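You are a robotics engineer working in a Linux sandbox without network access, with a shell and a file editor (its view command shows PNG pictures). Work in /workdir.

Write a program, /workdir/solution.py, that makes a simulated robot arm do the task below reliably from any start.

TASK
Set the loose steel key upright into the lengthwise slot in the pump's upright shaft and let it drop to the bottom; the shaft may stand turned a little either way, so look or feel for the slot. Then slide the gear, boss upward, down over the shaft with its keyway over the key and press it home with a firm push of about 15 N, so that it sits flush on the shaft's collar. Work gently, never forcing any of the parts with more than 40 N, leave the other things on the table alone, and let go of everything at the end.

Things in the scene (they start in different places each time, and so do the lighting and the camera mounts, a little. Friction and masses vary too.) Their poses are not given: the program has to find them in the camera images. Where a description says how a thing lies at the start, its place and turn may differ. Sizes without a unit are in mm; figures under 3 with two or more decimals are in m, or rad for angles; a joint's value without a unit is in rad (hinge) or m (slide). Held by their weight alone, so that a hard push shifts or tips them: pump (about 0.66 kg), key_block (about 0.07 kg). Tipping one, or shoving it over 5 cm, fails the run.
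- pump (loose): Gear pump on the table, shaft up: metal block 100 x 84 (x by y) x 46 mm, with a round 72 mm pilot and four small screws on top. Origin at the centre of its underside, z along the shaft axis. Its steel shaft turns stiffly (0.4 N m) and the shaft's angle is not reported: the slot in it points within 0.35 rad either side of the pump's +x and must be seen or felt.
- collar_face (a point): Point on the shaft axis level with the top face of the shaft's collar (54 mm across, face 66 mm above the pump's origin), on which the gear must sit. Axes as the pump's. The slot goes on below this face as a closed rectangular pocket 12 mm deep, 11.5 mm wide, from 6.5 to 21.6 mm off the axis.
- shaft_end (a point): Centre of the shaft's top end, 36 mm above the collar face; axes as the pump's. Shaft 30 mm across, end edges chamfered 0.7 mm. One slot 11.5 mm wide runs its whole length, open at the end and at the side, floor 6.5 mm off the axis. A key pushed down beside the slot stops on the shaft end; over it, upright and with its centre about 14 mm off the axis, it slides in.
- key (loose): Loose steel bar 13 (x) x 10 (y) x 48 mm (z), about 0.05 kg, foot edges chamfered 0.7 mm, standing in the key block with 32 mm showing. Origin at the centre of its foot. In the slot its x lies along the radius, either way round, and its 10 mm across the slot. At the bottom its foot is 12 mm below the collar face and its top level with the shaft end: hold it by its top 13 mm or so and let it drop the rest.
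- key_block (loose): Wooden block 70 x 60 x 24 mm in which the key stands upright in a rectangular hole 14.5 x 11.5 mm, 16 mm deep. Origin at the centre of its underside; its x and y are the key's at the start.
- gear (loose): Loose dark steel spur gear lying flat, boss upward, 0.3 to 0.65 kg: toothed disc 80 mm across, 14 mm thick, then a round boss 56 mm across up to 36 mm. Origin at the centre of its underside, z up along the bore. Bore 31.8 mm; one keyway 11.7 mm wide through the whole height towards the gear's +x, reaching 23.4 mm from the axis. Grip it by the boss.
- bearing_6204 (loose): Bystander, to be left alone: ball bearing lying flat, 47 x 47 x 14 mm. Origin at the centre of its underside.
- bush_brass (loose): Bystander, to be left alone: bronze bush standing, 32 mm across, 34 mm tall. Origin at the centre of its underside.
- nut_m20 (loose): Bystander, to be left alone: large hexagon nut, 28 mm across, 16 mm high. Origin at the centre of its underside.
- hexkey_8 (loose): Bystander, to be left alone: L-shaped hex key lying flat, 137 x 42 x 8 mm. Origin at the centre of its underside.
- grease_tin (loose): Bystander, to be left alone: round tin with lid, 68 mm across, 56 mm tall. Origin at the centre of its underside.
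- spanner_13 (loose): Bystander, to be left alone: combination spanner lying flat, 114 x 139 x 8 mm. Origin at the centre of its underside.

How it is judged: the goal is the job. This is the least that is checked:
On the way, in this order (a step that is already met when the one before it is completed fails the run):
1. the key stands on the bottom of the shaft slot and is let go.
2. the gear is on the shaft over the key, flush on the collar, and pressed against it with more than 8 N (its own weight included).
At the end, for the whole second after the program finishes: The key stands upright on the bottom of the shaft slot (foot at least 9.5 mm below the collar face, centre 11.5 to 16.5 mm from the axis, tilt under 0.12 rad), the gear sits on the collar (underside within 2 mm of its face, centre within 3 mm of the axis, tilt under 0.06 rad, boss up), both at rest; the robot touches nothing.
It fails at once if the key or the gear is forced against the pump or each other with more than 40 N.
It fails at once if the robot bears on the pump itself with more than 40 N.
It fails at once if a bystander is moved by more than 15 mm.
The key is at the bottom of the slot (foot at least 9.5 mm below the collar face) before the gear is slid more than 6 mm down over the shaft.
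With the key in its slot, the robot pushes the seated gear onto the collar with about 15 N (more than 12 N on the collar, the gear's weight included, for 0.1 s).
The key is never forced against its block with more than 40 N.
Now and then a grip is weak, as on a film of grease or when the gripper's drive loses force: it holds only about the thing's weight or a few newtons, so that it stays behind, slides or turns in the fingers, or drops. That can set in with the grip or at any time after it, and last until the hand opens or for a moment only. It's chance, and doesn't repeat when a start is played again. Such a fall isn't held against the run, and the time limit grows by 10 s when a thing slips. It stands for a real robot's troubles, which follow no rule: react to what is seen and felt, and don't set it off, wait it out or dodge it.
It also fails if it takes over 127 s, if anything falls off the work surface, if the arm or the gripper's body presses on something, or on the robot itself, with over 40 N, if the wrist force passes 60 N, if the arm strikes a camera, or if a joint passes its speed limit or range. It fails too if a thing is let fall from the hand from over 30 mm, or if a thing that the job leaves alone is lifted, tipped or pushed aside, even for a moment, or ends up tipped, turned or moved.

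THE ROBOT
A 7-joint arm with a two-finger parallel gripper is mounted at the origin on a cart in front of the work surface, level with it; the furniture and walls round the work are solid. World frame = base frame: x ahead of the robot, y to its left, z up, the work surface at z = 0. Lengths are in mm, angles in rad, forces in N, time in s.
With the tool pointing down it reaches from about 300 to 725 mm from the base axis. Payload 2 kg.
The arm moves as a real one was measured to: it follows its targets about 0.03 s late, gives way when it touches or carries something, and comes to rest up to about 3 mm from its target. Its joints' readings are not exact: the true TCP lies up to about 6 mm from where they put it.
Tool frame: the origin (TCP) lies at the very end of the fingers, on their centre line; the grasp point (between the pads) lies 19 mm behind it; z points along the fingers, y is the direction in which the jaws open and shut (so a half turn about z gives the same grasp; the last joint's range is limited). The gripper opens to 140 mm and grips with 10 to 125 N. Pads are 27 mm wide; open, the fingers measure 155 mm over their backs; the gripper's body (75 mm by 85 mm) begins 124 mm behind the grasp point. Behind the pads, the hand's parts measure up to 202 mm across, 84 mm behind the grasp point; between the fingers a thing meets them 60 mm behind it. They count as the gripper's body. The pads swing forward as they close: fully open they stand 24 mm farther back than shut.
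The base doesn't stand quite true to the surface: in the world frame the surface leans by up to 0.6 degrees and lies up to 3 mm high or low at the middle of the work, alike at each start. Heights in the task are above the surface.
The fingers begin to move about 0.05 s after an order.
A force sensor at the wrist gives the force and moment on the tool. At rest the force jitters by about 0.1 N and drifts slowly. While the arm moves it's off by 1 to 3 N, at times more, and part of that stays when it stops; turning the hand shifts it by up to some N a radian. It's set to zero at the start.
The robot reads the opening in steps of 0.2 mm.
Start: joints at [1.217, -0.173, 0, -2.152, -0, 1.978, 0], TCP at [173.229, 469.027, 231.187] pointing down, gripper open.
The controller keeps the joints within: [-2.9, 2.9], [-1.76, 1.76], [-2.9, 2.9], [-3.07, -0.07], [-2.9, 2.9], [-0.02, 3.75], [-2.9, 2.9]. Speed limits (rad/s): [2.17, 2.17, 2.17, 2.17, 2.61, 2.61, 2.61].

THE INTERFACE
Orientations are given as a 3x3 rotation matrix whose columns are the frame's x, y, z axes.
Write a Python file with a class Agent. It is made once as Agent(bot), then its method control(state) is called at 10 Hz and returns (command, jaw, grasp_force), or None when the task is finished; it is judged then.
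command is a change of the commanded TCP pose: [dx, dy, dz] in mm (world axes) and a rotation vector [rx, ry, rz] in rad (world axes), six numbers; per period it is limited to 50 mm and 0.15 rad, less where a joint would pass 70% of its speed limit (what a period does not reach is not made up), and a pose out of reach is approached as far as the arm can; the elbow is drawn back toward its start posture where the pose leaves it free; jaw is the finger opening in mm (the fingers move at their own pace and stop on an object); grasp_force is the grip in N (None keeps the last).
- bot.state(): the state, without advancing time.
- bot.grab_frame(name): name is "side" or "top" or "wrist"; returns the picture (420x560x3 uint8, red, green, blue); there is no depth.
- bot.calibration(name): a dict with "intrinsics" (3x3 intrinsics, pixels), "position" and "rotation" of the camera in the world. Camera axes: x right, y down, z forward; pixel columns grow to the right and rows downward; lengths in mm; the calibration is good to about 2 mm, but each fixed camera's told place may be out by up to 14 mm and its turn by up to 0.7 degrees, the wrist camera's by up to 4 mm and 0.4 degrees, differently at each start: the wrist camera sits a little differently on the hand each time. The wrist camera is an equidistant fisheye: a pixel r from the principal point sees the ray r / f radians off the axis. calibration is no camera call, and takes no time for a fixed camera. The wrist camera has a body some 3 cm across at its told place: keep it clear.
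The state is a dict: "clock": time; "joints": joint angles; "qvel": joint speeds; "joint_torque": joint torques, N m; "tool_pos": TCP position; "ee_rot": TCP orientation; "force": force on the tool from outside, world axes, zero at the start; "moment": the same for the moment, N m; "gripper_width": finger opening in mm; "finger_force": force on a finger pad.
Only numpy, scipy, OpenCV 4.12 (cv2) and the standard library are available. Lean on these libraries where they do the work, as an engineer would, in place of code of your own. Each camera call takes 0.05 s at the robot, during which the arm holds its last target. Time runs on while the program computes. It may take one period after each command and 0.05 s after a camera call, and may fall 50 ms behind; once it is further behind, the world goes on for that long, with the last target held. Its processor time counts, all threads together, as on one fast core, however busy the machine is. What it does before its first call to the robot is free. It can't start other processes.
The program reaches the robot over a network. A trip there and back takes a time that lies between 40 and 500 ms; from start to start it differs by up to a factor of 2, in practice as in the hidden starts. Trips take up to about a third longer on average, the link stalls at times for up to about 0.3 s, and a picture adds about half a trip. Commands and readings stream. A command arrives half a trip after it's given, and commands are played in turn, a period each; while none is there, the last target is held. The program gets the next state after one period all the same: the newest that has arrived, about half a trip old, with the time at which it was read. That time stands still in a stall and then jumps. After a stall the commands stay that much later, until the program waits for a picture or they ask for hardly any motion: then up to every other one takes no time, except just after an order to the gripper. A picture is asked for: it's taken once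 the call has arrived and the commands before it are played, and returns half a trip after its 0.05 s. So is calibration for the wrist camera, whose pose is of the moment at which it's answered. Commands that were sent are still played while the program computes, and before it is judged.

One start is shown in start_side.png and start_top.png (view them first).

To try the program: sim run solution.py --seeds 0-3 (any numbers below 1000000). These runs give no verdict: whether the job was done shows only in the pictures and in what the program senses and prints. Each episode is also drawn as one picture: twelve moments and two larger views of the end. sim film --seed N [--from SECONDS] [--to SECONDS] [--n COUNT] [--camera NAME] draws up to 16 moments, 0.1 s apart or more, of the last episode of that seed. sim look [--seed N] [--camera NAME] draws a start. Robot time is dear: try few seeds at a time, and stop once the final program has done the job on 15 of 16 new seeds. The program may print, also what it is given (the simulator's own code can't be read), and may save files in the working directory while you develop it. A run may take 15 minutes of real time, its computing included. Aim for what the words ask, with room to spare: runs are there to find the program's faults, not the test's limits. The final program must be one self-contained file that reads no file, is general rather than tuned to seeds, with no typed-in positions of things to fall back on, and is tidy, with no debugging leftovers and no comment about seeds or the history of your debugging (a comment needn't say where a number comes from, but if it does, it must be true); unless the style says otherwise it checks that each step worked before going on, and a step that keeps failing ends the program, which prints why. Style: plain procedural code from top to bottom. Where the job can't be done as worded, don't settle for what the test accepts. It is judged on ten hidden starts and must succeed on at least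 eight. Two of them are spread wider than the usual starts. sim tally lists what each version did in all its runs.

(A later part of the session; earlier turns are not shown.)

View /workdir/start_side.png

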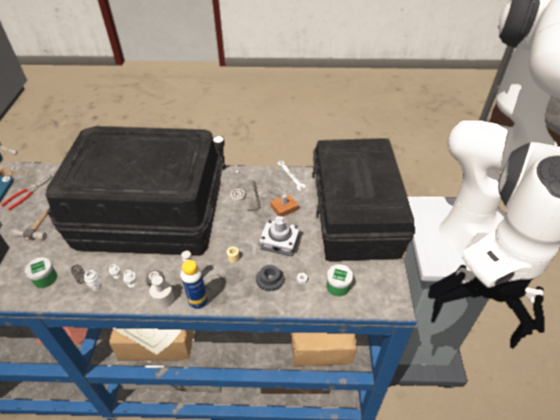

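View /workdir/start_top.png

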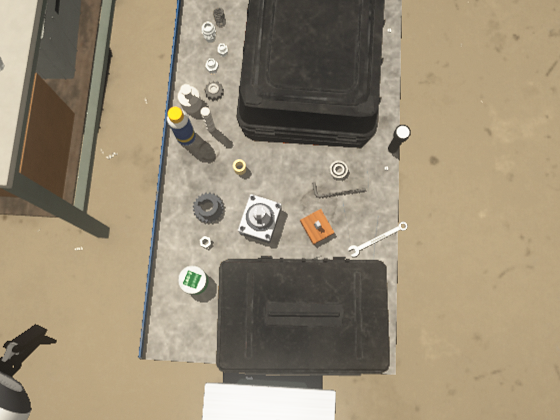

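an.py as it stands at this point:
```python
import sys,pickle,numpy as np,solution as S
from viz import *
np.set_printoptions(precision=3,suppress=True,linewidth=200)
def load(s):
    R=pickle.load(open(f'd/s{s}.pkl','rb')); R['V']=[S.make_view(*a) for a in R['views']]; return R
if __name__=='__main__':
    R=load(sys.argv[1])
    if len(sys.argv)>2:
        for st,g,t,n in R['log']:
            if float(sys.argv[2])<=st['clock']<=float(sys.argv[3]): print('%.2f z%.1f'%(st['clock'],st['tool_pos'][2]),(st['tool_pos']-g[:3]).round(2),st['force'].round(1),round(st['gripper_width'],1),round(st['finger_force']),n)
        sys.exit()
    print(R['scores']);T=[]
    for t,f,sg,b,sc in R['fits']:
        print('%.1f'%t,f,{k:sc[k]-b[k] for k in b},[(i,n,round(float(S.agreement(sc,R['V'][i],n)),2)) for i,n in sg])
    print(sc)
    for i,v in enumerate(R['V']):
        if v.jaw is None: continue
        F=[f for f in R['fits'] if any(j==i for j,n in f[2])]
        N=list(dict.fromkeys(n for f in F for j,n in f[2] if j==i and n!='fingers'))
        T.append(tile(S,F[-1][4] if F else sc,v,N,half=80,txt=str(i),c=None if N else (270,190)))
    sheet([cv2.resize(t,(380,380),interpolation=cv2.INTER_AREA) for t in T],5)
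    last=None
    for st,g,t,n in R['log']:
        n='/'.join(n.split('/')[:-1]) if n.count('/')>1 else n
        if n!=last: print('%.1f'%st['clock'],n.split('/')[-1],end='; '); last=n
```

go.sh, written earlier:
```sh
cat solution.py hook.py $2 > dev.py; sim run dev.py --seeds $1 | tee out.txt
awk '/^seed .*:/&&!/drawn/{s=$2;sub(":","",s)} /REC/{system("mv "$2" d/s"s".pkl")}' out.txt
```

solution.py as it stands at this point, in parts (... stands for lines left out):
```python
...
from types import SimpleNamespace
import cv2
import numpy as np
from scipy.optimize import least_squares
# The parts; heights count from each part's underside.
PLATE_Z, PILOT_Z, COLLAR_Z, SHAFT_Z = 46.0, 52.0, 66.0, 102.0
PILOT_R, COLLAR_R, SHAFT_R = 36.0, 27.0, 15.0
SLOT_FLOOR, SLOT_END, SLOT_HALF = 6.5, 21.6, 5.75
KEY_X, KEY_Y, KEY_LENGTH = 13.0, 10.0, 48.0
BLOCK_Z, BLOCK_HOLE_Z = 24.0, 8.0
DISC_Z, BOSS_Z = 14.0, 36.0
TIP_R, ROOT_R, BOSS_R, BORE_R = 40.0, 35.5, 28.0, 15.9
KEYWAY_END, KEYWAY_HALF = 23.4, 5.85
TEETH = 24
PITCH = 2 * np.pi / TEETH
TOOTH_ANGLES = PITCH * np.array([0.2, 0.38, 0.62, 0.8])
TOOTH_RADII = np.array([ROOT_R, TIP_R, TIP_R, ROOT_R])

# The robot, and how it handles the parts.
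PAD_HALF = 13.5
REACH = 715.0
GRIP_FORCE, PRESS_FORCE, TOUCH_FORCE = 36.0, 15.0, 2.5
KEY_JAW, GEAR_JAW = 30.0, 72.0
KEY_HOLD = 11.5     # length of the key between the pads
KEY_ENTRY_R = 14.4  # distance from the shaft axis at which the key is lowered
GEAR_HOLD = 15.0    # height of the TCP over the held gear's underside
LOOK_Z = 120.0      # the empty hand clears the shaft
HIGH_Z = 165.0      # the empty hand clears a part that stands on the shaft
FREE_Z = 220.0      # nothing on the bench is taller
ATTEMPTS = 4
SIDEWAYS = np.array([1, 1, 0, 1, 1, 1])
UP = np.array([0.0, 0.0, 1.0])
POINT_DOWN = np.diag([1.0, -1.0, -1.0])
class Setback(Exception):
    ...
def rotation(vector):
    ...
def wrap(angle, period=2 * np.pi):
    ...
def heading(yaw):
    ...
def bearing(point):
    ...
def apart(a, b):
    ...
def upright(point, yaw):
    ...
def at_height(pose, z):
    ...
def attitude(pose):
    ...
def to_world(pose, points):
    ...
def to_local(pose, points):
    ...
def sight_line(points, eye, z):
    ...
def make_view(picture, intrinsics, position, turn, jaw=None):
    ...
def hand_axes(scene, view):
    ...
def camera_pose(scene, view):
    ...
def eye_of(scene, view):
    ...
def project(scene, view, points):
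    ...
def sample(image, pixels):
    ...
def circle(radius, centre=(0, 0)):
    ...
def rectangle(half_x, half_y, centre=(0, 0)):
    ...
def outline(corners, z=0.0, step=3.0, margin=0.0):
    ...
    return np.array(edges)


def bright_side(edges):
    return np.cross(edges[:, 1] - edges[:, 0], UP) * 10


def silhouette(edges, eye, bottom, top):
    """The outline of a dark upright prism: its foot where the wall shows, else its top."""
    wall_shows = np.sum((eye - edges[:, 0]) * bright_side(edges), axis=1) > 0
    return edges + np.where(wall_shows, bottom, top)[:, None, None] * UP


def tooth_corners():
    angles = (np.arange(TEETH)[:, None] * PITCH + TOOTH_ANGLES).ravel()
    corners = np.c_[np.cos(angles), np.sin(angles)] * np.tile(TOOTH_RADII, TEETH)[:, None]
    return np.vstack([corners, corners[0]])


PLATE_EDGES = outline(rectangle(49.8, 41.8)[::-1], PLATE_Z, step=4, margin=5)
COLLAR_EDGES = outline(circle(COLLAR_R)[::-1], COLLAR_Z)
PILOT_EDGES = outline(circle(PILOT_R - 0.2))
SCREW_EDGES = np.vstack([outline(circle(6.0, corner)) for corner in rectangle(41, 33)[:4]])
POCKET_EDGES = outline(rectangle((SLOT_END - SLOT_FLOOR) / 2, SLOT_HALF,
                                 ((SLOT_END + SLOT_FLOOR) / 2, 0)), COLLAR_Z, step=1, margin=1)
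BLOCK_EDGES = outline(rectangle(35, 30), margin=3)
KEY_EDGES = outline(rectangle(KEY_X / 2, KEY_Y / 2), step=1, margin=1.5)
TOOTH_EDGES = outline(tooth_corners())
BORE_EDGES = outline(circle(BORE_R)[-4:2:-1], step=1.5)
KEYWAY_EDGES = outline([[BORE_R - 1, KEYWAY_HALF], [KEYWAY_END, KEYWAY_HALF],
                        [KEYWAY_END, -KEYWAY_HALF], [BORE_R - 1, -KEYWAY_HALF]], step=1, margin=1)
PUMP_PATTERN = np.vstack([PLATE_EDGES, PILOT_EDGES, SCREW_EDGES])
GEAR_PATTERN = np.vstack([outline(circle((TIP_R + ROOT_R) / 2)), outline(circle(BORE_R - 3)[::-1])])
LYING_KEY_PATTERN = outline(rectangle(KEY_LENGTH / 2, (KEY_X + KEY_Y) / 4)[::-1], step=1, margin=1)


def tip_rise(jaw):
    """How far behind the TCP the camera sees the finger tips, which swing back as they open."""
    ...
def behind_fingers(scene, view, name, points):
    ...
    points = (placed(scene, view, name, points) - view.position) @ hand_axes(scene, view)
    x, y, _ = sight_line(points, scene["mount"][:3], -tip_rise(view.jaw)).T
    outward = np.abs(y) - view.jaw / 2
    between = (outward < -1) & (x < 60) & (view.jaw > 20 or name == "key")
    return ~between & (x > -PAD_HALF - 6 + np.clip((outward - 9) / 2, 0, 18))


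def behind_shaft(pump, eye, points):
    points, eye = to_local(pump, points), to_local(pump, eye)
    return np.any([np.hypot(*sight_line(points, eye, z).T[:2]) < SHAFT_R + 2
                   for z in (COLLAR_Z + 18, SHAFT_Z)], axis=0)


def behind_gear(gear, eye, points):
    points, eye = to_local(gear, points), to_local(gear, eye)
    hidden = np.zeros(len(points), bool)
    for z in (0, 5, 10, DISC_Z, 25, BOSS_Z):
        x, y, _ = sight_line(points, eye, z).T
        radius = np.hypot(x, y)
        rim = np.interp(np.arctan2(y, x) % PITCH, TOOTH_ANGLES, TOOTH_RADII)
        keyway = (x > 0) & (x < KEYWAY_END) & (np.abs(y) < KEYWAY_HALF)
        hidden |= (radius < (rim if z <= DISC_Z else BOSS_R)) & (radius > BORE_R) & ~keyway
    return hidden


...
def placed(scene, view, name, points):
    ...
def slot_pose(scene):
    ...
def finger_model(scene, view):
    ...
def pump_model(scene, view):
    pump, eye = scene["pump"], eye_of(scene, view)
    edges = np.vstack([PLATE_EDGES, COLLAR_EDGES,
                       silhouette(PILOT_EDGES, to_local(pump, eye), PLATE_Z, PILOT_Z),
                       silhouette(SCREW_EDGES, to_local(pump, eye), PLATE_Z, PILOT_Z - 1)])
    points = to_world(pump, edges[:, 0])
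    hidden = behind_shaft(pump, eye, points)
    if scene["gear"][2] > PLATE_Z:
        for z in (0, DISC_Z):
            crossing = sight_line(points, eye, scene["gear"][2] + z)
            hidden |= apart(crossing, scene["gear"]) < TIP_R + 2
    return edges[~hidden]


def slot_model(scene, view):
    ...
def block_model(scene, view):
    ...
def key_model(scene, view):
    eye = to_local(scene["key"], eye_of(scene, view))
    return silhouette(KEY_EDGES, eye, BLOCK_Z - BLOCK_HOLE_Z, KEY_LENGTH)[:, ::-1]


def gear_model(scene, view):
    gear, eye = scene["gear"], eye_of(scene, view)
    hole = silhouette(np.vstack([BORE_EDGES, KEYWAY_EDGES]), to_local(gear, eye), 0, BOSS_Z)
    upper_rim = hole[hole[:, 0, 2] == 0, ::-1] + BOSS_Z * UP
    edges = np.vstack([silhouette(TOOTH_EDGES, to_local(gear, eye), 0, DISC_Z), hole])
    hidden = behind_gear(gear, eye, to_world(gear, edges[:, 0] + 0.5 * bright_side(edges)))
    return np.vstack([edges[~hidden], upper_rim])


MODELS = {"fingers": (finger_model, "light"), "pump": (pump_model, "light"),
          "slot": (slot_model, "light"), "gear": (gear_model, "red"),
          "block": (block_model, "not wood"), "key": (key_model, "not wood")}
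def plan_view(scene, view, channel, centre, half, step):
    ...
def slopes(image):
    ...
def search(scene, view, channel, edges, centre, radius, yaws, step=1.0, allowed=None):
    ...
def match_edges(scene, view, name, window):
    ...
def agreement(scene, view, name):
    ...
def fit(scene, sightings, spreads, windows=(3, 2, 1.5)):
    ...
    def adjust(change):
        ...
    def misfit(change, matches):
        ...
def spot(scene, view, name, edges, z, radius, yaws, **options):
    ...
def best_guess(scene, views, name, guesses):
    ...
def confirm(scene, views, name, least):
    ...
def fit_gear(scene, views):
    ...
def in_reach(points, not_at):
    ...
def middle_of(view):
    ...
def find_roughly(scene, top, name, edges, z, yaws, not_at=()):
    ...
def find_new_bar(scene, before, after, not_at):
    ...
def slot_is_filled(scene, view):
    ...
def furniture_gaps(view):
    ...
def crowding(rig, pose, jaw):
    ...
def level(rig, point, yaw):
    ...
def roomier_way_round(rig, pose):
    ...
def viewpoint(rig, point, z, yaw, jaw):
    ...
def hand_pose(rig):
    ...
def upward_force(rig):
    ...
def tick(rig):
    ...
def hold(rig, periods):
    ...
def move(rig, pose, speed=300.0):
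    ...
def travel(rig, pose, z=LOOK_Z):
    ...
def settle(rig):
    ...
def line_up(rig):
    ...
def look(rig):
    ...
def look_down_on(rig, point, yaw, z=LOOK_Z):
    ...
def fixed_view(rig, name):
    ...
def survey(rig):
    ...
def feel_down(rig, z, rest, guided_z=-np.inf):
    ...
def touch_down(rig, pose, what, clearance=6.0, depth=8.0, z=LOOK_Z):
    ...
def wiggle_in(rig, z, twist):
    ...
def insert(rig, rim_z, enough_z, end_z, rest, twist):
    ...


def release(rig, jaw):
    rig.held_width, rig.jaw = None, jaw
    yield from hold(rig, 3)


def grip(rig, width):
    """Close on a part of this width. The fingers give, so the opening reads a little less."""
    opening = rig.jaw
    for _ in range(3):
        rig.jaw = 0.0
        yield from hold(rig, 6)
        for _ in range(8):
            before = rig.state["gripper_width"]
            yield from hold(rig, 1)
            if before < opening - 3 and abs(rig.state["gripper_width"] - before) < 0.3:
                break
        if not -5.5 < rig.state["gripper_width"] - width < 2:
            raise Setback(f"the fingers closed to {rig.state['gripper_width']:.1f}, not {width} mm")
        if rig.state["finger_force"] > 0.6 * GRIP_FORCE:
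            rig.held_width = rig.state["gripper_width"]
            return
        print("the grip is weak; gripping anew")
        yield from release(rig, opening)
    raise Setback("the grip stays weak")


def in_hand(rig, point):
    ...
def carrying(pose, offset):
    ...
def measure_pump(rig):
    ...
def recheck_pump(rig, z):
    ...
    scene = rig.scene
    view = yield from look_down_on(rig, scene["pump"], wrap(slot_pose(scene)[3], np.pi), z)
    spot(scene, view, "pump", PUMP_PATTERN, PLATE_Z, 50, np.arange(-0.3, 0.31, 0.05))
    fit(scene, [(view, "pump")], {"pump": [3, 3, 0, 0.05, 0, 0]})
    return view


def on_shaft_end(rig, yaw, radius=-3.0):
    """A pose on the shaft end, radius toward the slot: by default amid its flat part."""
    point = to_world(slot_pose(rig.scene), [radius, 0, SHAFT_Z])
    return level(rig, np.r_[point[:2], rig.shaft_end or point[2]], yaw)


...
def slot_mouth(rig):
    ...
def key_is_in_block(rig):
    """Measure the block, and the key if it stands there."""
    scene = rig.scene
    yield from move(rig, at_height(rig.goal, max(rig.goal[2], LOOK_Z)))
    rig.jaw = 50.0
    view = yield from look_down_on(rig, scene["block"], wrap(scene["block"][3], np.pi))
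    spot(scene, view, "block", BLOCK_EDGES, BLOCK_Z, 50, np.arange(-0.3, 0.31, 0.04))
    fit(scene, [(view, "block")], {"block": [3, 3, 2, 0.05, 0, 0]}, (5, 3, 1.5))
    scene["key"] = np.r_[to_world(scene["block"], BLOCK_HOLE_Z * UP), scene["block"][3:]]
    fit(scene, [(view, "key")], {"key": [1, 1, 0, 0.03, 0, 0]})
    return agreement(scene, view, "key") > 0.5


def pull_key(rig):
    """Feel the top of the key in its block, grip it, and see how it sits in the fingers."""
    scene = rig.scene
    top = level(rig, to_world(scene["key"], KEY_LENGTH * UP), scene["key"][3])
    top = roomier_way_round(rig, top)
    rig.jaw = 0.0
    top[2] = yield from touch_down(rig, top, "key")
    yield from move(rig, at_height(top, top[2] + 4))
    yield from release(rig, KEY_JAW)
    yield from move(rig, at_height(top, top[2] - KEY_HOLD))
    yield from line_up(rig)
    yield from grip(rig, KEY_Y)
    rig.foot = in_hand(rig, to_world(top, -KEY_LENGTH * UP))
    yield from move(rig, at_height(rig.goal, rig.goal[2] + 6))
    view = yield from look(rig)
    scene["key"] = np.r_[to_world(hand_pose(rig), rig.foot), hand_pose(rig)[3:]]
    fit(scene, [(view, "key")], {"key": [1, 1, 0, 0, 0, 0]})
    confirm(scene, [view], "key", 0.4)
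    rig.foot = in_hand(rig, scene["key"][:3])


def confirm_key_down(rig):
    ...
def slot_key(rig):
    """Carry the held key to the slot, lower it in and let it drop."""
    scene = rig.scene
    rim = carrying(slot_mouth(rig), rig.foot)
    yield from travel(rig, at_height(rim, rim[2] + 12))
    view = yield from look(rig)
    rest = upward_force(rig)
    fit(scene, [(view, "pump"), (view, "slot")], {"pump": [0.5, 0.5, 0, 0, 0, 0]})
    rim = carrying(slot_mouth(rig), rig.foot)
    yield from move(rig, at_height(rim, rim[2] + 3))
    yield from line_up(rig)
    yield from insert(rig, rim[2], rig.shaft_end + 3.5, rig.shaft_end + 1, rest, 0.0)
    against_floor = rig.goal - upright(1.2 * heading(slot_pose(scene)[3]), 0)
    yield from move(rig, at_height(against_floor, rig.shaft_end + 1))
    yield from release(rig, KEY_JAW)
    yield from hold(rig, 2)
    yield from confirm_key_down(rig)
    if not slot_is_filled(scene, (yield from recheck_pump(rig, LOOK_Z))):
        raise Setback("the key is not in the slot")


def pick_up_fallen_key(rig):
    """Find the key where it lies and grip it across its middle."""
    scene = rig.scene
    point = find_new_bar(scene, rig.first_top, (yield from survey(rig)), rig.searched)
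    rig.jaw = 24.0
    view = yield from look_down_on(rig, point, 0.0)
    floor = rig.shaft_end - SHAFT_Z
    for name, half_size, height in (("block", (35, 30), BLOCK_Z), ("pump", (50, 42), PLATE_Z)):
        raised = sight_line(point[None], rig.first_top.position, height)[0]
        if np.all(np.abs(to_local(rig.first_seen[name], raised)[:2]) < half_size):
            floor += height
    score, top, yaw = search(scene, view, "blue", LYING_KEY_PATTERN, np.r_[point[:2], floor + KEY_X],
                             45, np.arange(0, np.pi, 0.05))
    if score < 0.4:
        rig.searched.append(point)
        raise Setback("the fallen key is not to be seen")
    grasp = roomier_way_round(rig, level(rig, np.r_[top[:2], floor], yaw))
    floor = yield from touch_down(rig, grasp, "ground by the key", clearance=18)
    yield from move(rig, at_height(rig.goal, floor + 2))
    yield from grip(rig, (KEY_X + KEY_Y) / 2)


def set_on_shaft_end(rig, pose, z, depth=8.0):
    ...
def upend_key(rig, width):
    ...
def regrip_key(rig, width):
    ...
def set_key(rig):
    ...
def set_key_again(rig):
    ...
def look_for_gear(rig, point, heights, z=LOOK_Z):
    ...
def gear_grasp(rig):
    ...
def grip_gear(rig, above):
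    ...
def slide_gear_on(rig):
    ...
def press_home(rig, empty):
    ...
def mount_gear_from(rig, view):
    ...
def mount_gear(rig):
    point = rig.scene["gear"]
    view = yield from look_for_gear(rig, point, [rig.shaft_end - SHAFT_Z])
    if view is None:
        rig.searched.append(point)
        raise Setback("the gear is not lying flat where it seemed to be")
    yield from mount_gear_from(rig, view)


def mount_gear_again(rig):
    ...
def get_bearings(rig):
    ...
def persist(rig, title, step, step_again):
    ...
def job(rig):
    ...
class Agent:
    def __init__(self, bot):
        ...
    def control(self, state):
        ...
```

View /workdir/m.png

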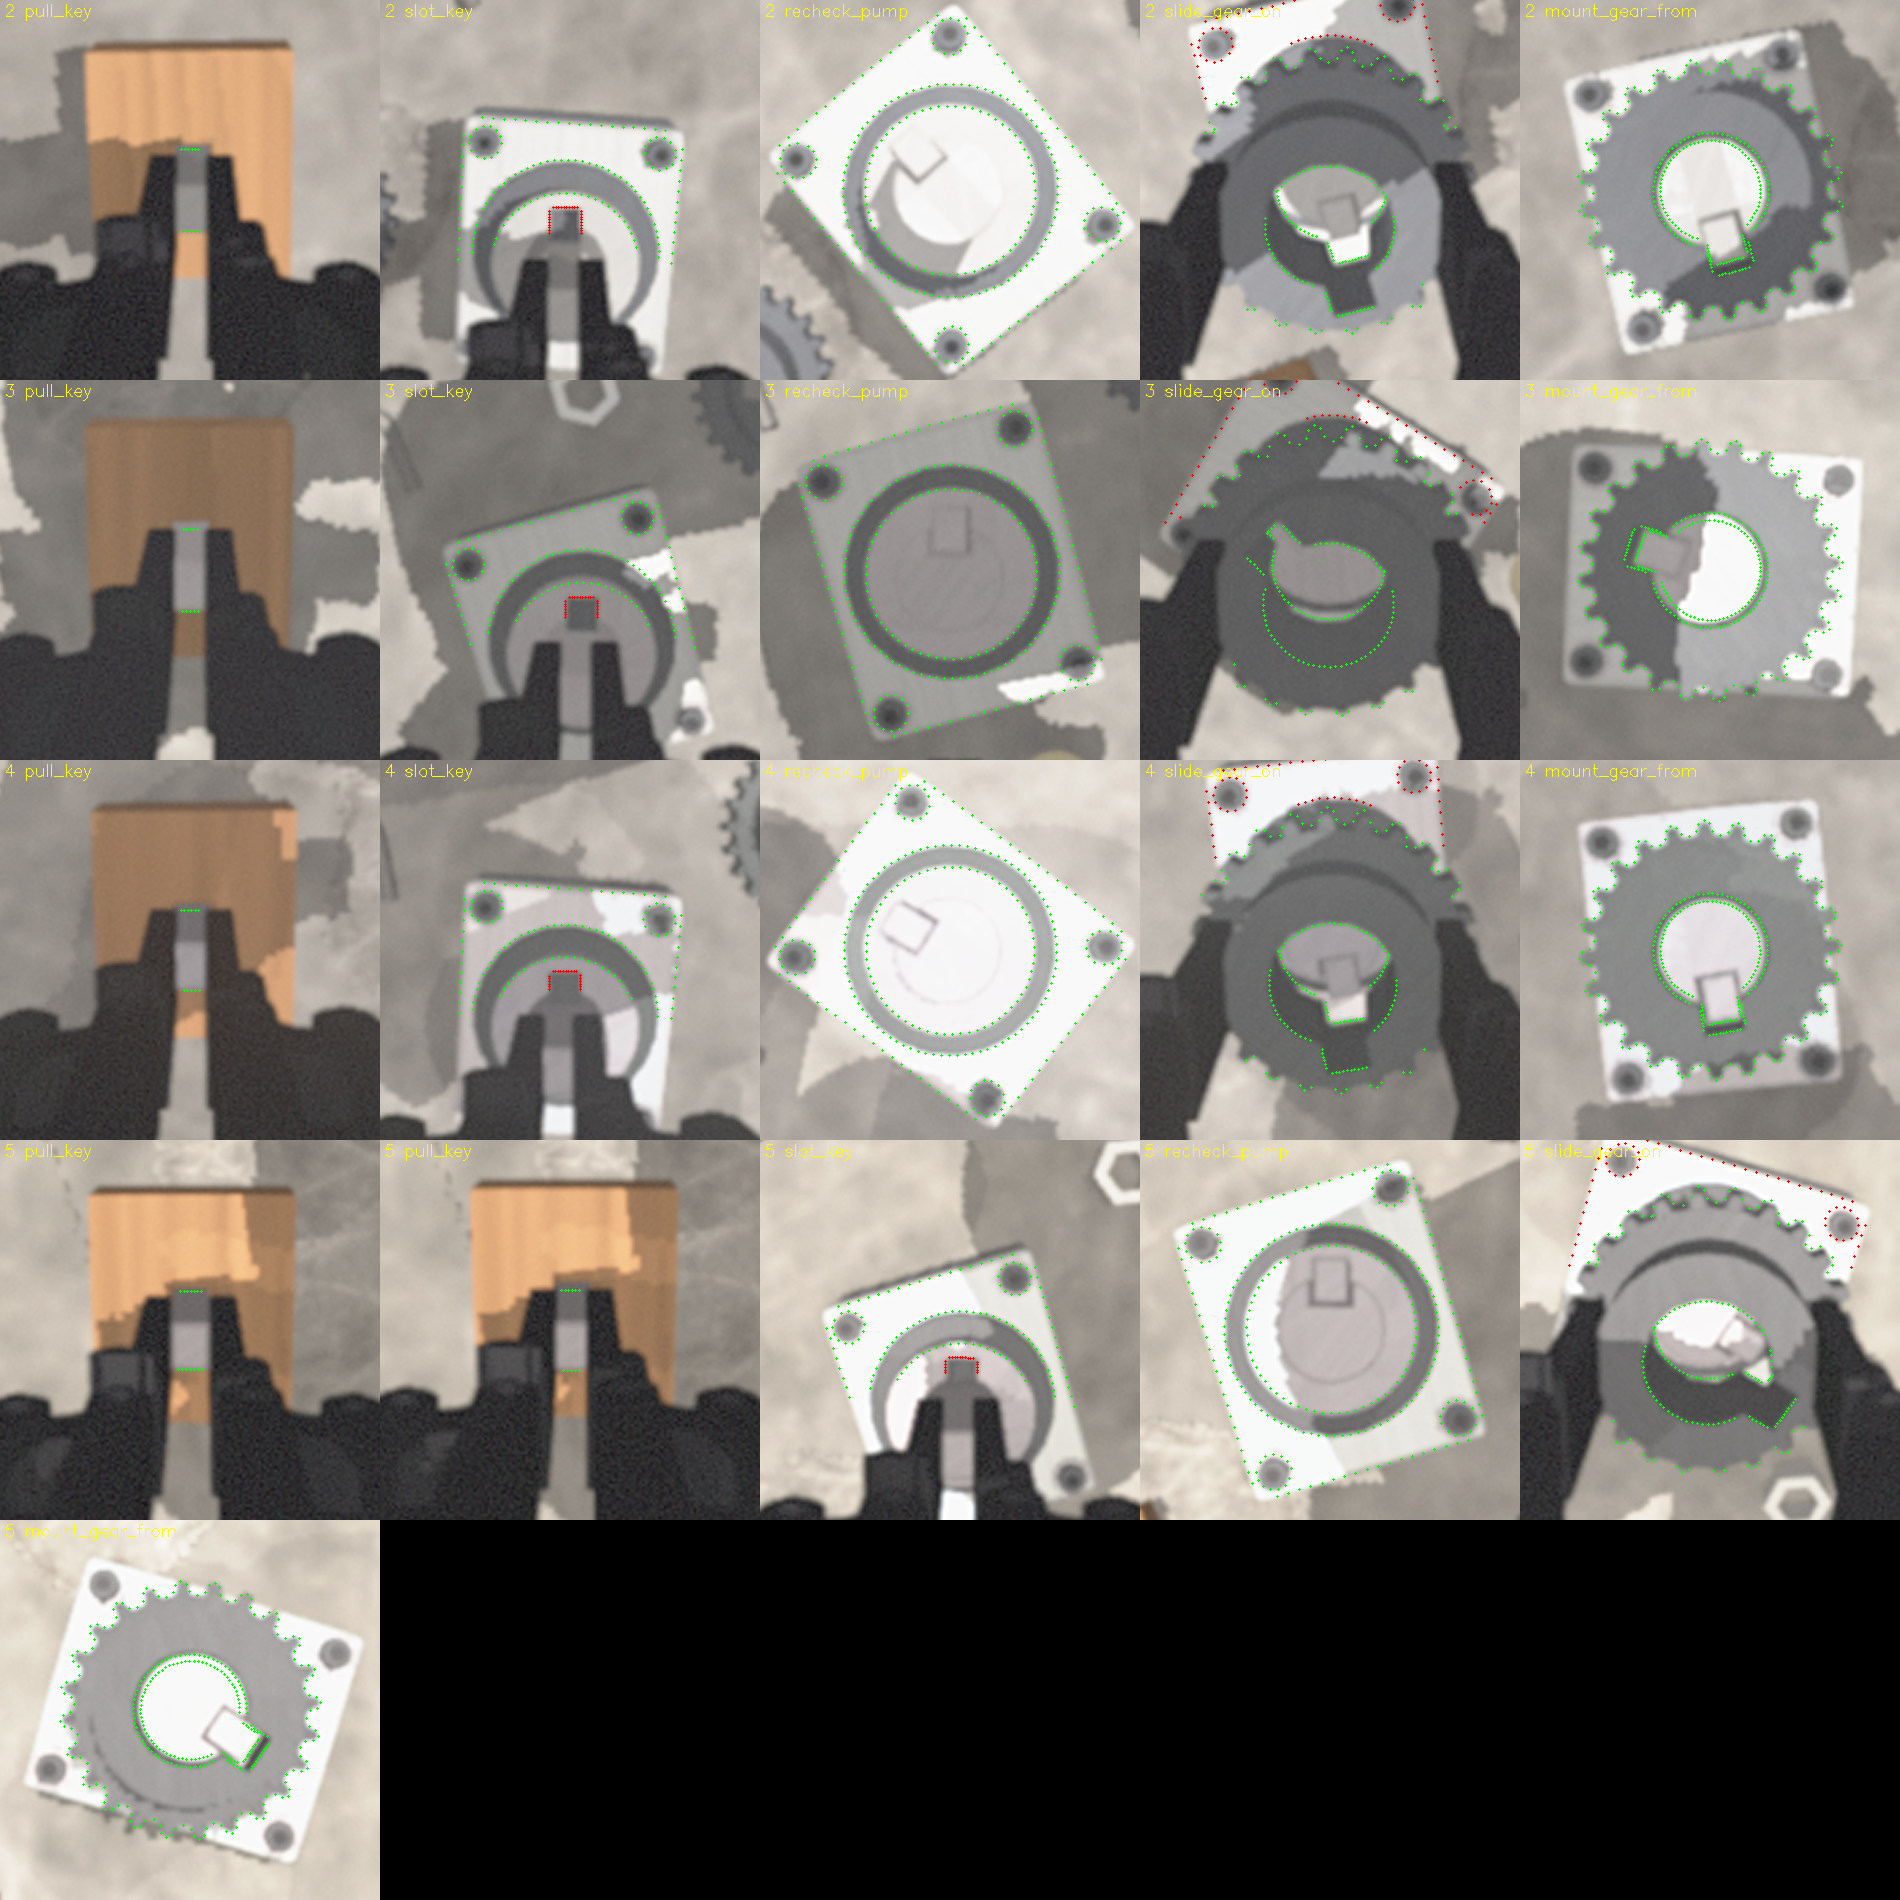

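```bash
cd /workdir; python3 an.py 5 26.7 29.5 | cut -c1-90; python3 an.py 5 60.7 62.2| cut -c1-90; cat > t5.py <<'E'
from an import *
from solution import *
import copy
rows=[]
for s in (2,3,4,5):
    R=load(s);V=R['V'];L=R['log']
    F=[f for f in R['fits'] if f[1]=='fit_gear'][-1]; sc=copy.deepcopy(F[4]); print(s,sc['gear'][:3],sc['pump'][2],[np.round(eye_of(sc,V[i])-sc['gear'][:3]) for i,n in F[2]])
    sc['gear'][2]=-1
    for i,n in F[2]:
        v=V[i];fit(sc,[(v,n)],{'gear':[2,2,0,.05,0,0]}); m=match_edges(sc,v,n,2)
        e=-np.sum((project(sc,v,placed(sc,v,n,m.points))-m.pixels)*m.normals,1)*(eye_of(sc,v)[2]-10)/322
        r=np.hypot(*m.points.T[:2]);z=m.points[:,2]
        print('   root,flank,tip,bore0,bore36',[round(float(np.median(e[k])),2) for k in((r>30)&(r<36.5),(r>36.5)&(r<39),r>39,(r<30)&(z==0),(r<30)&(z>0))])
    F=[f for f in R['fits'] if f[1]=='key_is_in_block'][1]; print('   block',F[4]['block'][:3],np.round(eye_of(sc,V[F[2][0][0]])-F[4]['block'][:3]))
    for f in R['fits']:
        if f[1]=='recheck_pump': 
            for v in V[2:6]+[V[f[2][0][0]]]:
                P=np.array([[[r, side * y, SHAFT_Z] for r in np.linspace(9.5, 12, 4) for side in (-1, 1)] for y in (2, 8)])
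                a,b=sample(v.channels["light"], project(f[4], v, to_world(slot_pose(f[4]), P))); print(round(float(np.percentile(a/b,40)),2),end=' ')
    print()
k=pickle.load(open('d/p0.pkl','rb'))['top'][1];o=[]
cv2.setNumThreads(1)
for s in range(10,46):
    im=cv2.imread(f'looks/top_{s}.png'); v=make_view(im[:,:,::-1].copy(),k['intrinsics'],k['position'],k['rotation']); sc={}
    find_roughly(sc,v,'pump',PUMP_PATTERN,46,np.arange(0,3.14,.12));find_roughly(sc,v,'block',BLOCK_EDGES,24,np.arange(0,3.14,.12));N=[sc['pump'],sc['block']];r=[]
    for j in range(2):
        a,p,_=search(sc,v,'red',GEAR_PATTERN,middle_of(v)+14*UP,350,[0],2.5,lambda P:in_reach(P,N));N.append(p);r.append(round(a,2))
    o.append(r)
print(sorted(o))
E
python3 t5.py
```

```text
26.74 z44.0 [ 0.23 -0.07  0.37] [ 0.7 -0.3  0.1] 30.0 0 persist/set_key/pull_key/grip/hold
26.84 z44.0 [ 0.22 -0.04  0.35] [ 0.6 -0.2  0.2] 30.0 0 persist/set_key/pull_key/grip/hold
26.95 z44.0 [ 0.22 -0.04  0.35] [ 0.6 -0.2  0.2] 22.2 0 persist/set_key/pull_key/grip/hold
27.05 z44.5 [ 0.55 -0.04  0.87] [ 0.8 -0.4 -0.1] 7.3 38 persist/set_key/pull_key/grip/hold
27.12 z44.4 [ 0.39 -0.04  0.02] [ 0.7 -0.4 -0.3] 7.3 38 persist/set_key/pull_key/move
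27.24 z44.2 [ 0.17 -0.04 -1.66] [ 0.6 -0.3 -0. ] 7.3 38 persist/set_key/pull_key/move
27.36 z44.2 [ 0.16  0.05 -3.18] [ 0.6 -0.1 -0.5] 9.0 16 persist/set_key/pull_key/move
27.46 z44.2 [ 0.17  0.   -4.68] [ 0.6 -0.4 -0.5] 9.7 5 persist/set_key/pull_key/move
27.54 z44.2 [ 0.16 -0.03 -5.43] [ 0.6 -0.3 -0.3] 9.7 5 persist/set_key/pull_key/move
27.65 z44.2 [ 0.16 -0.   -5.43] [ 0.5 -0.4 -0.2] 9.7 5 persist/set_key/pull_key/look/hold
27.73 z44.4 [ 0.26 -0.01 -5.21] [ 0.5 -0.5 -0.6] 9.7 5 persist/set_key/pull_key/look/hold
27.86 z46.4 [ 1.06 -0.18 -3.3 ] [ 0.6 -0.4 -0.8] 9.7 5 persist/set_key/pull_key/look/hold
27.92 z47.4 [ 1.1  -0.17 -5.34] [ 0.8  0.1 -0.6] 9.7 5 persist/set_key/slot_key/travel/mov
28.73 z49.6 [  0.78  -0.11 -12.6 ] [ 0.5 -0.3 -0.1] 9.4 5 persist/set_key/slot_key/travel/
28.78 z49.5 [  0.74  -0.11 -28.26] [ 0.5 -0.3 -0.2] 9.4 5 persist/set_key/slot_key/travel/
28.95 z49.5 [  0.75  -0.12 -50.12] [ 0.5 -0.3 -0.2] 9.4 5 persist/set_key/slot_key/travel/
29.02 z49.5 [  0.73  -0.14 -72.  ] [ 0.5 -0.2 -0.2] 9.4 5 persist/set_key/slot_key/travel/
29.14 z51.1 [  0.2   -0.03 -86.08] [ 0.2 -0.5 -2.3] 9.4 5 persist/set_key/slot_key/travel/
29.19 z54.0 [  0.31  -0.14 -92.47] [ 0.1 -0.6 -2.4] 9.2 5 persist/set_key/slot_key/travel/
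29.33 z74.7 [  1.51  -0.37 -71.82] [ 0.4  0.3 -0.5] 0.0 0 persist/set_key_again/release/ho
29.43 z96.6 [  1.18  -0.16 -49.93] [-0.2  0.3 -0.6] 0.0 0 persist/set_key_again/release/ho
60.73 z17.0 [-0.48  0.19 -0.56] [ 0.6 -0.9 -0.6] 72.0 0 persist/mount_gear/mount_gear_from
60.82 z17.2 [-0.27  0.27 -0.34] [ 0.6 -0.9 -0.1] 72.0 0 persist/mount_gear/mount_gear_from
60.92 z17.6 [-0.11  0.36  0.06] [ 0.6 -0.8  0.3] 72.0 0 persist/mount_gear/mount_gear_from
60.98 z17.6 [-0.1   0.34  0.06] [ 0.4 -0.7 -0. ] 64.2 0 persist/mount_gear/mount_gear_from
61.12 z18.0 [-0.28  0.33  0.45] [-0.7 -1.   3.7] 53.3 39 persist/mount_gear/mount_gear_fro
61.20 z18.0 [-0.28  0.33 -3.15] [ 0.6 -0.6  0.1] 53.3 38 persist/mount_gear/mount_gear_fro
61.33 z18.0 [ -0.27   0.33 -14.05] [ 0.8 -0.5  1. ] 53.3 38 persist/mount_gear/mount_gear_
61.42 z18.0 [ -0.29   0.34 -32.24] [ 0.6 -0.6  1.2] 53.3 39 persist/mount_gear/mount_gear_
61.51 z18.0 [ -0.29   0.33 -57.7 ] [ 0.9 -0.5  0.1] 53.6 35 persist/mount_gear/mount_gear_
61.62 z18.0 [ -0.26   0.33 -83.14] [ 1.  -0.4 -0.7] 53.6 32 persist/mount_gear/mount_gear_
61.71 z18.3 [  -0.14    0.38 -101.05] [-0.1 -0.7 -2.4] 53.6 32 persist/mount_gear/mount_ge
61.78 z21.2 [   0.38    0.41 -109.01] [-0.6 -0.7 -4.3] 53.6 30 persist/mount_gear/mount_ge
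61.89 z36.9 [  0.99   0.51 -93.37] [ 1.4 -1.  -2.6] 47.4 0 persist/mount_gear_again/releas
61.99 z63.1 [  2.28   1.21 -67.09] [ 1.3 -0.4  0.2] 6.8 0 persist/mount_gear_again/release
62.12 z98.7 [  0.86   0.94 -31.5 ] [ 0.7 -2.1 -0. ] 0.0 0 persist/mount_gear_again/release
62.20 z114.4 [ -0.28   0.85 -15.85] [-0.6 -0.8  0.7] 0.0 0 persist/mount_gear_again/look_f
2 [ 609.726 -114.751    0.176] -0.6154853514536995 [array([ 13.,   3., 341.]), array([-71.,  23., 269.])]
   root,flank,tip,bore0,bore36 [0.62, 0.51, 0.41, 0.1, 0.41]
   root,flank,tip,bore0,bore36 [1.21, 0.16, 0.16, -0.32, -0.08]
   block [539.882 102.812   3.33 ] [ 14.   3. 338.]
0.11 0.11 0.15 0.11 1.0 
3 [545.637 176.465  -1.67 ] -1.3889884411234519 [array([  3., -12., 343.]), array([-59., -41., 266.])]
   root,flank,tip,bore0,bore36 [0.51, 0.31, 0.05, -0.1, 0.51]
   root,flank,tip,bore0,bore36 [0.32, 0.08, 0.0, -0.39, -0.16]
   block [ 669.575 -102.841    0.896] [-68.  -2. 339.]
0.3 0.29 0.3 0.3 1.02 
4 [614.724 165.748   0.184] -0.6307048873625973 [array([-10.,   2., 344.]), array([-68.,  13., 270.])]
   root,flank,tip,bore0,bore36 [0.73, 0.52, 0.31, 0.1, 0.62]
   root,flank,tip,bore0,bore36 [0.73, 0.24, 0.16, -0.4, -0.12]
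   block [ 607.731 -186.934    3.325] [-13.   5. 340.]
0.3 0.18 0.4 0.19 1.0 
5 [626.217 201.818   1.488] -3.0819174041408743 [array([-16.,   2., 342.]), array([-32.,  63., 268.])]
   root,flank,tip,bore0,bore36 [0.72, 0.52, 0.21, 0.1, 0.52]
   root,flank,tip,bore0,bore36 [0.8, 0.16, 0.08, -0.4, 0.0]
   block [ 615.461 -132.004    2.908] [ -2.   3. 340.]
0.15 0.22 0.24 0.19 1.03 
[[0.51, 0.44], [0.54, 0.4], [0.56, 0.34], [0.57, 0.39], [0.58, 0.35], [0.62, 0.44], [0.63, 0.47], [0.65, 0.36], [0.66, 0.39], [0.67, 0.45], [0.68, 0.48], [0.69, 0.36], [0.69, 0.4], [0.69, 0.4], [0.71, 0.33], [0.72, 0.38], [0.73, 0.36], [0.73, 0.41], [0.74, 0.35], [0.74, 0.41], [0.75, 0.36], [0.75, 0.37], [0.76, 0.33], [0.76, 0.41], [0.77, 0.36], [0.77, 0.38], [0.77, 0.4], [0.78, 0.37], [0.78, 0.41], [0.79, 0.38], [0.82, 0.35], [0.82, 0.35], [0.82, 0.35], [0.82, 0.39], [0.83, 0.33], [0.83, 0.34]]
```

```bash
cd /workdir; python3 - <<'E'
s=open('solution.py').read()
def rep(a,b):
    global s
    assert s.count(a)==1,a
    s=s.replace(a,b)
rep("40.0, 35.5, 28.0","40.0, 36.1, 28.0")
rep("[0.2, 0.38, 0.62, 0.8]","[0.19, 0.35, 0.65, 0.81]")
rep('''    gear, eye = scene["gear"], eye_of(scene, view)
    hole = silhouette(np.vstack([BORE_EDGES, KEYWAY_EDGES]), to_local(gear, eye), 0, BOSS_Z)
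    upper_rim = hole[hole[:, 0, 2] == 0, ::-1] + BOSS_Z * UP
    edges = np.vstack([silhouette(TOOTH_EDGES, to_local(gear, eye), 0, DISC_Z), hole])
    hidden = behind_gear(gear, eye, to_world(gear, edges[:, 0] + 0.5 * bright_side(edges)))
    return np.vstack([edges[~hidden], upper_rim])
''','''    eye = to_local(scene["gear"], eye_of(scene, view))
    edges = np.vstack([silhouette(TOOTH_EDGES, eye, 0, DISC_Z),
                       silhouette(HOLE_EDGES, eye, 0, BOSS_Z)])
    hidden = behind_gear(edges[:, 0] + 0.5 * bright_side(edges), eye)
    far_rim = HOLE_EDGES[facing(HOLE_EDGES, eye) > 30, ::-1] + BOSS_Z * UP
    return np.vstack([edges[~hidden], far_rim])
''')
rep('''def behind_gear(gear, eye, points):
    points, eye = to_local(gear, points), to_local(gear, eye)
''','''def behind_gear(points, eye):
''')
rep('''def behind_shaft(pump, eye, points):
    points, eye = to_local(pump, points), to_local(pump, eye)
''','''def behind_shaft(points, eye):
''')
rep('''    points = to_world(pump, edges[:, 0])
    hidden = behind_shaft(pump, eye, points)
''','''    hidden = behind_shaft(edges[:, 0], to_local(pump, eye))
''')
rep('''sight_line(points, eye, scene["gear"][2] + z)''','''sight_line(to_world(pump, edges[:, 0]), eye, scene["gear"][2] + z)''')
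rep('''    wall_shows = np.sum((eye - edges[:, 0]) * bright_side(edges), axis=1) > 0
    return edges + np.where(wall_shows, bottom''','''    return edges + np.where(facing(edges, eye) > 0, bottom''')
rep('''def silhouette(''','''def facing(edges, eye):
    """How far the eye stands out on the bright side of each edge."""
    return np.sum((eye - edges[:, 0]) * bright_side(edges), axis=1)


def silhouette(''')
a=s.index('BORE_EDGES = ');b=s.index('PUMP_PATTERN = ')
s=s[:a]+'''HOLE_EDGES = np.vstack([
    outline(circle(BORE_R + 0.2)[-4:2:-1], step=1.5),
    outline([[BORE_R - 1, KEYWAY_HALF], [KEYWAY_END, KEYWAY_HALF],
             [KEYWAY_END, -KEYWAY_HALF], [BORE_R - 1, -KEYWAY_HALF]], step=1, margin=1)])
'''+s[b:]
rep('''    return silhouette(KEY_EDGES, eye, BLOCK_Z - BLOCK_HOLE_Z, KEY_LENGTH)[:, ::-1]''','''    sunk = scene["block"][2] + BLOCK_Z - scene["key"][2]
    return silhouette(KEY_EDGES, eye, sunk, KEY_LENGTH)[:, ::-1]''')
rep('''    fit(scene, [(view, "block")], {"block": [3, 3, 2, 0.05, 0, 0]}, (5, 3, 1.5))''','''    scene["block"][2] = table_z(rig)
    fit(scene, [(view, "block")], {"block": [3, 3, 0, 0.05, 0, 0]}, (5, 3, 1.5))''')
s=s.replace("rig.shaft_end - SHAFT_Z","table_z(rig)")
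rep('''def on_shaft_end(''','''def table_z(rig):
    return rig.shaft_end - SHAFT_Z


def on_shaft_end(''')
rep('''    view = yield from look(rig)
    scene["key"] = np.r_[to_world(hand_pose''','''    view = yield from look(rig)
    if not grip_is_firm(rig):
        yield from release(rig, KEY_JAW)
        raise Setback("the grip has gone weak")
    scene["key"] = np.r_[to_world(hand_pose''')
rep('''        if rig.state["finger_force"] > 0.6 * GRIP_FORCE:''','''        if grip_is_firm(rig):''')
rep('''def grip(rig''','''def grip_is_firm(rig):
    return rig.state["finger_force"] > 0.6 * GRIP_FORCE


def grip(rig''')
rep('''    confirm(scene, [view], "key", 0.4)
''','''    confirm(scene, [view], "key", 0.25)
''')
open('solution.py','w').write(s)
E
cat > t6.py <<'E'
from an import *
from solution import *
import copy
for s in (2,3,4,5):
    R=load(s);V=R['V']
    for f in R['fits']:
        if f[1]=='pull_key':
            sc=f[4];sc['key']=f[3]['key'];sc['block'][2]=-1;v=V[f[2][0][0]];n='key'
            m=match_edges(sc,v,n,6);e=np.sum((project(sc,v,placed(sc,v,n,m.points))-m.pixels)*m.normals,1)
            print(s,sc['key'][2],[np.median(e[k]).round(2) for k in(m.points[:,2]<40,m.points[:,2]>40)])
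            u=project(sc,v,placed(sc,v,n,m.points[m.points[:,2]<40])).mean(0); c,r=u.round().astype(int); print(u,v.channels['not wood'][r-8:r+4,c])
E
python3 t6.py
cat > inj.py <<'E'

_B=Agent
class Agent(_B):
    cnt={}
    def control(s,st):
        r=_B.control(s,st)
        if r is None: return r
        for where,n,jaw in _INJ:
            if where in _R['log'][-1][3] or s.cnt.get(where,0)>0:
                c=s.cnt[where]=s.cnt.get(where,0)+1
                if n<=c<n+3: return r[0],jaw,r[2]
        return r
E
(cat inj.py; echo "_INJ=[('slot_key/travel',13,14)]") > i1.py; bash go.sh 6 i1.py
```

```text
2 11.347040800102349 [np.float64(2.2), np.float64(-2.2)]
[267.903 223.635] [0.454 0.451 0.454 0.451 0.467 0.591 0.868 0.968 0.98  0.947 0.966 0.944]
3 12.858621381071202 [np.float64(1.5), np.float64(-0.1)]
[266.309 220.534] [0.537 0.537 0.545 0.519 0.545 0.538 0.725 0.912 0.949 0.941 0.941 0.942]
4 12.34040476413984 [np.float64(0.95), np.float64(-0.1)]
[266.756 218.164] [0.519 0.508 0.492 0.485 0.496 0.477 0.533 0.689 0.888 0.966 0.965 0.953]
5 12.222618067288991 [np.float64(1.3), np.float64(-2.3)]
[268.856 215.581] [0.461 0.455 0.428 0.443 0.46  0.521 0.627 0.882 0.962 0.939 0.914 0.938]
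5 12.40621110964451 [np.float64(1.3), np.float64(-0.3)]
[268.23  215.895] [0.463 0.444 0.427 0.449 0.467 0.472 0.589 0.812 0.949 0.962 0.936 0.923]
seed 6: ran (96.53 s, 1.3 s of it while the program computed)
  peaks (forces smoothed over 0.04 s; joint_speed as a share of its limit): {'wrist_N': 5.87, 'joint_speed': 0.57}
  printed:
    REC d/r1695524.pkl
    15.2 s, measuring the pump: done
    28.1 s, setting the key: the part slipped out of the fingers
    the grip is weak; gripping anew
    89.2 s, setting the key: the key has not dropped to the bottom of the slot
    89.8 s, setting the key: the part slipped out of the fingers
    94.9 s, setting the key: the key has not dropped to the bottom of the slot
    giving up: setting the key failed 4 times
seed 6 drawn, picture: /workdir/pics/film_10_6.png
1 run
```

```bash
cd /workdir; python3 an.py 6 | cut -c1-2500; sim film --seed 6 --from 38 --to 90 --n 16 --camera wrist
```

View /workdir/pics/film_10_6.png

```text
[0.89, 0.93, 0.74, 0.93, 0.92, 0.92, 0.91, 0.94, 0.93]
4.7 measure_pump {'pump': array([ 0.097,  0.059, -0.033,  0.018,  0.   ,  0.   ])} [(2, 'pump', 0.99)]
11.0 measure_pump {'mount': array([-0.059,  0.778,  2.692, -0.003,  0.001,  0.004])} [(2, 'fingers', 0.92), (3, 'fingers', 1.0), (4, 'fingers', 1.0), (5, 'fingers', 1.0)]
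11.0 measure_pump {'mount': array([ 0.521,  1.746,  2.257,  0.006,  0.006, -0.001]), 'zoom': array([-0.011]), 'hand error': array([ 0.009, -0.005, -0.004]), 'pump': array([ 0.77 ,  2.293, -2.332, -0.002,  0.   ,  0.001])} [(2, 'fingers', 0.92), (3, 'fingers', 1.0), (4, 'fingers', 1.0), (5, 'fingers', 1.0), (2, 'pump', 0.99), (3, 'pump', 1.0), (4, 'pump', 0.95), (5, 'pump', 0.99)]
11.0 measure_pump {'slot': array([0.026])} [(2, 'slot', 1.0), (3, 'slot', 0.83), (4, 'slot', 0.83), (5, 'slot', 0.83)]
17.3 key_is_in_block {'block': array([ 0.088,  0.108,  0.   , -0.   ,  0.   ,  0.   ])} [(6, 'block', 1.0)]
17.3 key_is_in_block {'key': array([-0.494,  0.006,  0.   , -0.   ,  0.   ,  0.   ])} [(6, 'key', 1.0)]
26.2 pull_key {'key': array([-0.583,  0.194,  0.   ,  0.   ,  0.   ,  0.   ])} [(7, 'key', 1.0)]
30.3 recheck_pump {'pump': array([0.578, 0.206, 0.   , 0.004, 0.   , 0.   ])} [(8, 'pump', 0.96)]
33.1 key_is_in_block {'block': array([ 0.211,  0.032,  0.   , -0.022,  0.   ,  0.   ])} [(9, 'block', 1.0)]
33.1 key_is_in_block {'key': array([0., 0., 0., 0., 0., 0.])} [(9, 'key', 0.0)]
80.5 slot_key {'pump': array([-0.063,  0.409,  0.   ,  0.   ,  0.   ,  0.   ])} [(12, 'pump', 0.99), (12, 'slot', 0.96)]
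92.1 recheck_pump {'pump': array([ 0.103, -0.412,  0.   ,  0.002,  0.   ,  0.   ])} [(13, 'pump', 0.95)]
{'zoom': array([0.989]), 'hand error': array([ 0.009, -0.005, -0.004]), 'mount': array([ -71.715,   -1.458, -219.412,   -0.167,    0.177,   -1.562]), 'pump': array([594.635,  71.751,  -2.365,   3.022,   0.   ,   0.001]), 'block': array([509.95 , 204.835,  -1.296,   2.818,   0.   ,   0.001]), 'gear': array([ 550.651, -127.304,    0.   ,    0.   ,    0.   ,    0.   ]), 'slot': array([0.346]), 'key': array([509.957, 204.833,   6.704,   2.818,   0.   ,   0.001])}
0.0 measure_pump; 4.0 look; 4.3 measure_pump; 5.6 look; 5.9 measure_pump; 7.7 look; 8.0 measure_pump; 9.9 look; 10.2 travel; 13.0 settle; 13.7 touch_down; 15.2 key_is_in_block; 15.7 travel; 16.5 look; 16.9 travel; 18.7 settle; 20.1 touch_down; 22.3 pull_key; 22.8 release; 23.1 pull_key; 23.6 settle; 24.2 pull_key; 24.3 grip; 25.0 pull_key; 25.5 look; 25.8 travel; 28.0 look; 28.1 release; 28.4 travel; 29.6 look; 29.9 key_is_in_block; 30.8 travel; 32.4 look; 32.7 travel; 36.1 travel; 39.7 look; 40.0 travel; 42.2 settle; 42.8 touch_down; 46.7 pick_up_fallen_key; 47.2 grip; 47.9 release; 48.4 grip; 49.1 travel; 51.8 settle; 53.4 touch_down; 54.7 set_on_shaft_end; 54.9 release; 55.2 set_on_shaft_end; 55.8 travel; 57.8 settle; 59.4 upend_key; 59.5 grip; 60.2 travel; 63.8 settle; 65.4 touch_down; 66.5 set_on_shaft_end; 66.7 release; 67.0 set_on_shaft_end; 67.6 release; 67.9 travel; 71.0 settle; 72.6 regrip_key; 72.7 grip; 73.4 release; 73.7 travel; 75.3 settle; 76.9 regrip_key; 77.0 grip; 77.7 travel; 79.7 look; 80.0 slot_key; 81.0 settle; 82.6 slot_key; 82.7 insert; 86.8 slot_key; 87.3 release; 87.6 slot_key; 87.8 confirm_key_down; 89.2 travel; 89.8 release; 90.1 travel; 91.3 look; 91.6 travel; 93.5 confirm_key_down; 94.9 ; 
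picture: /workdir/pics/part_0_6.png
```

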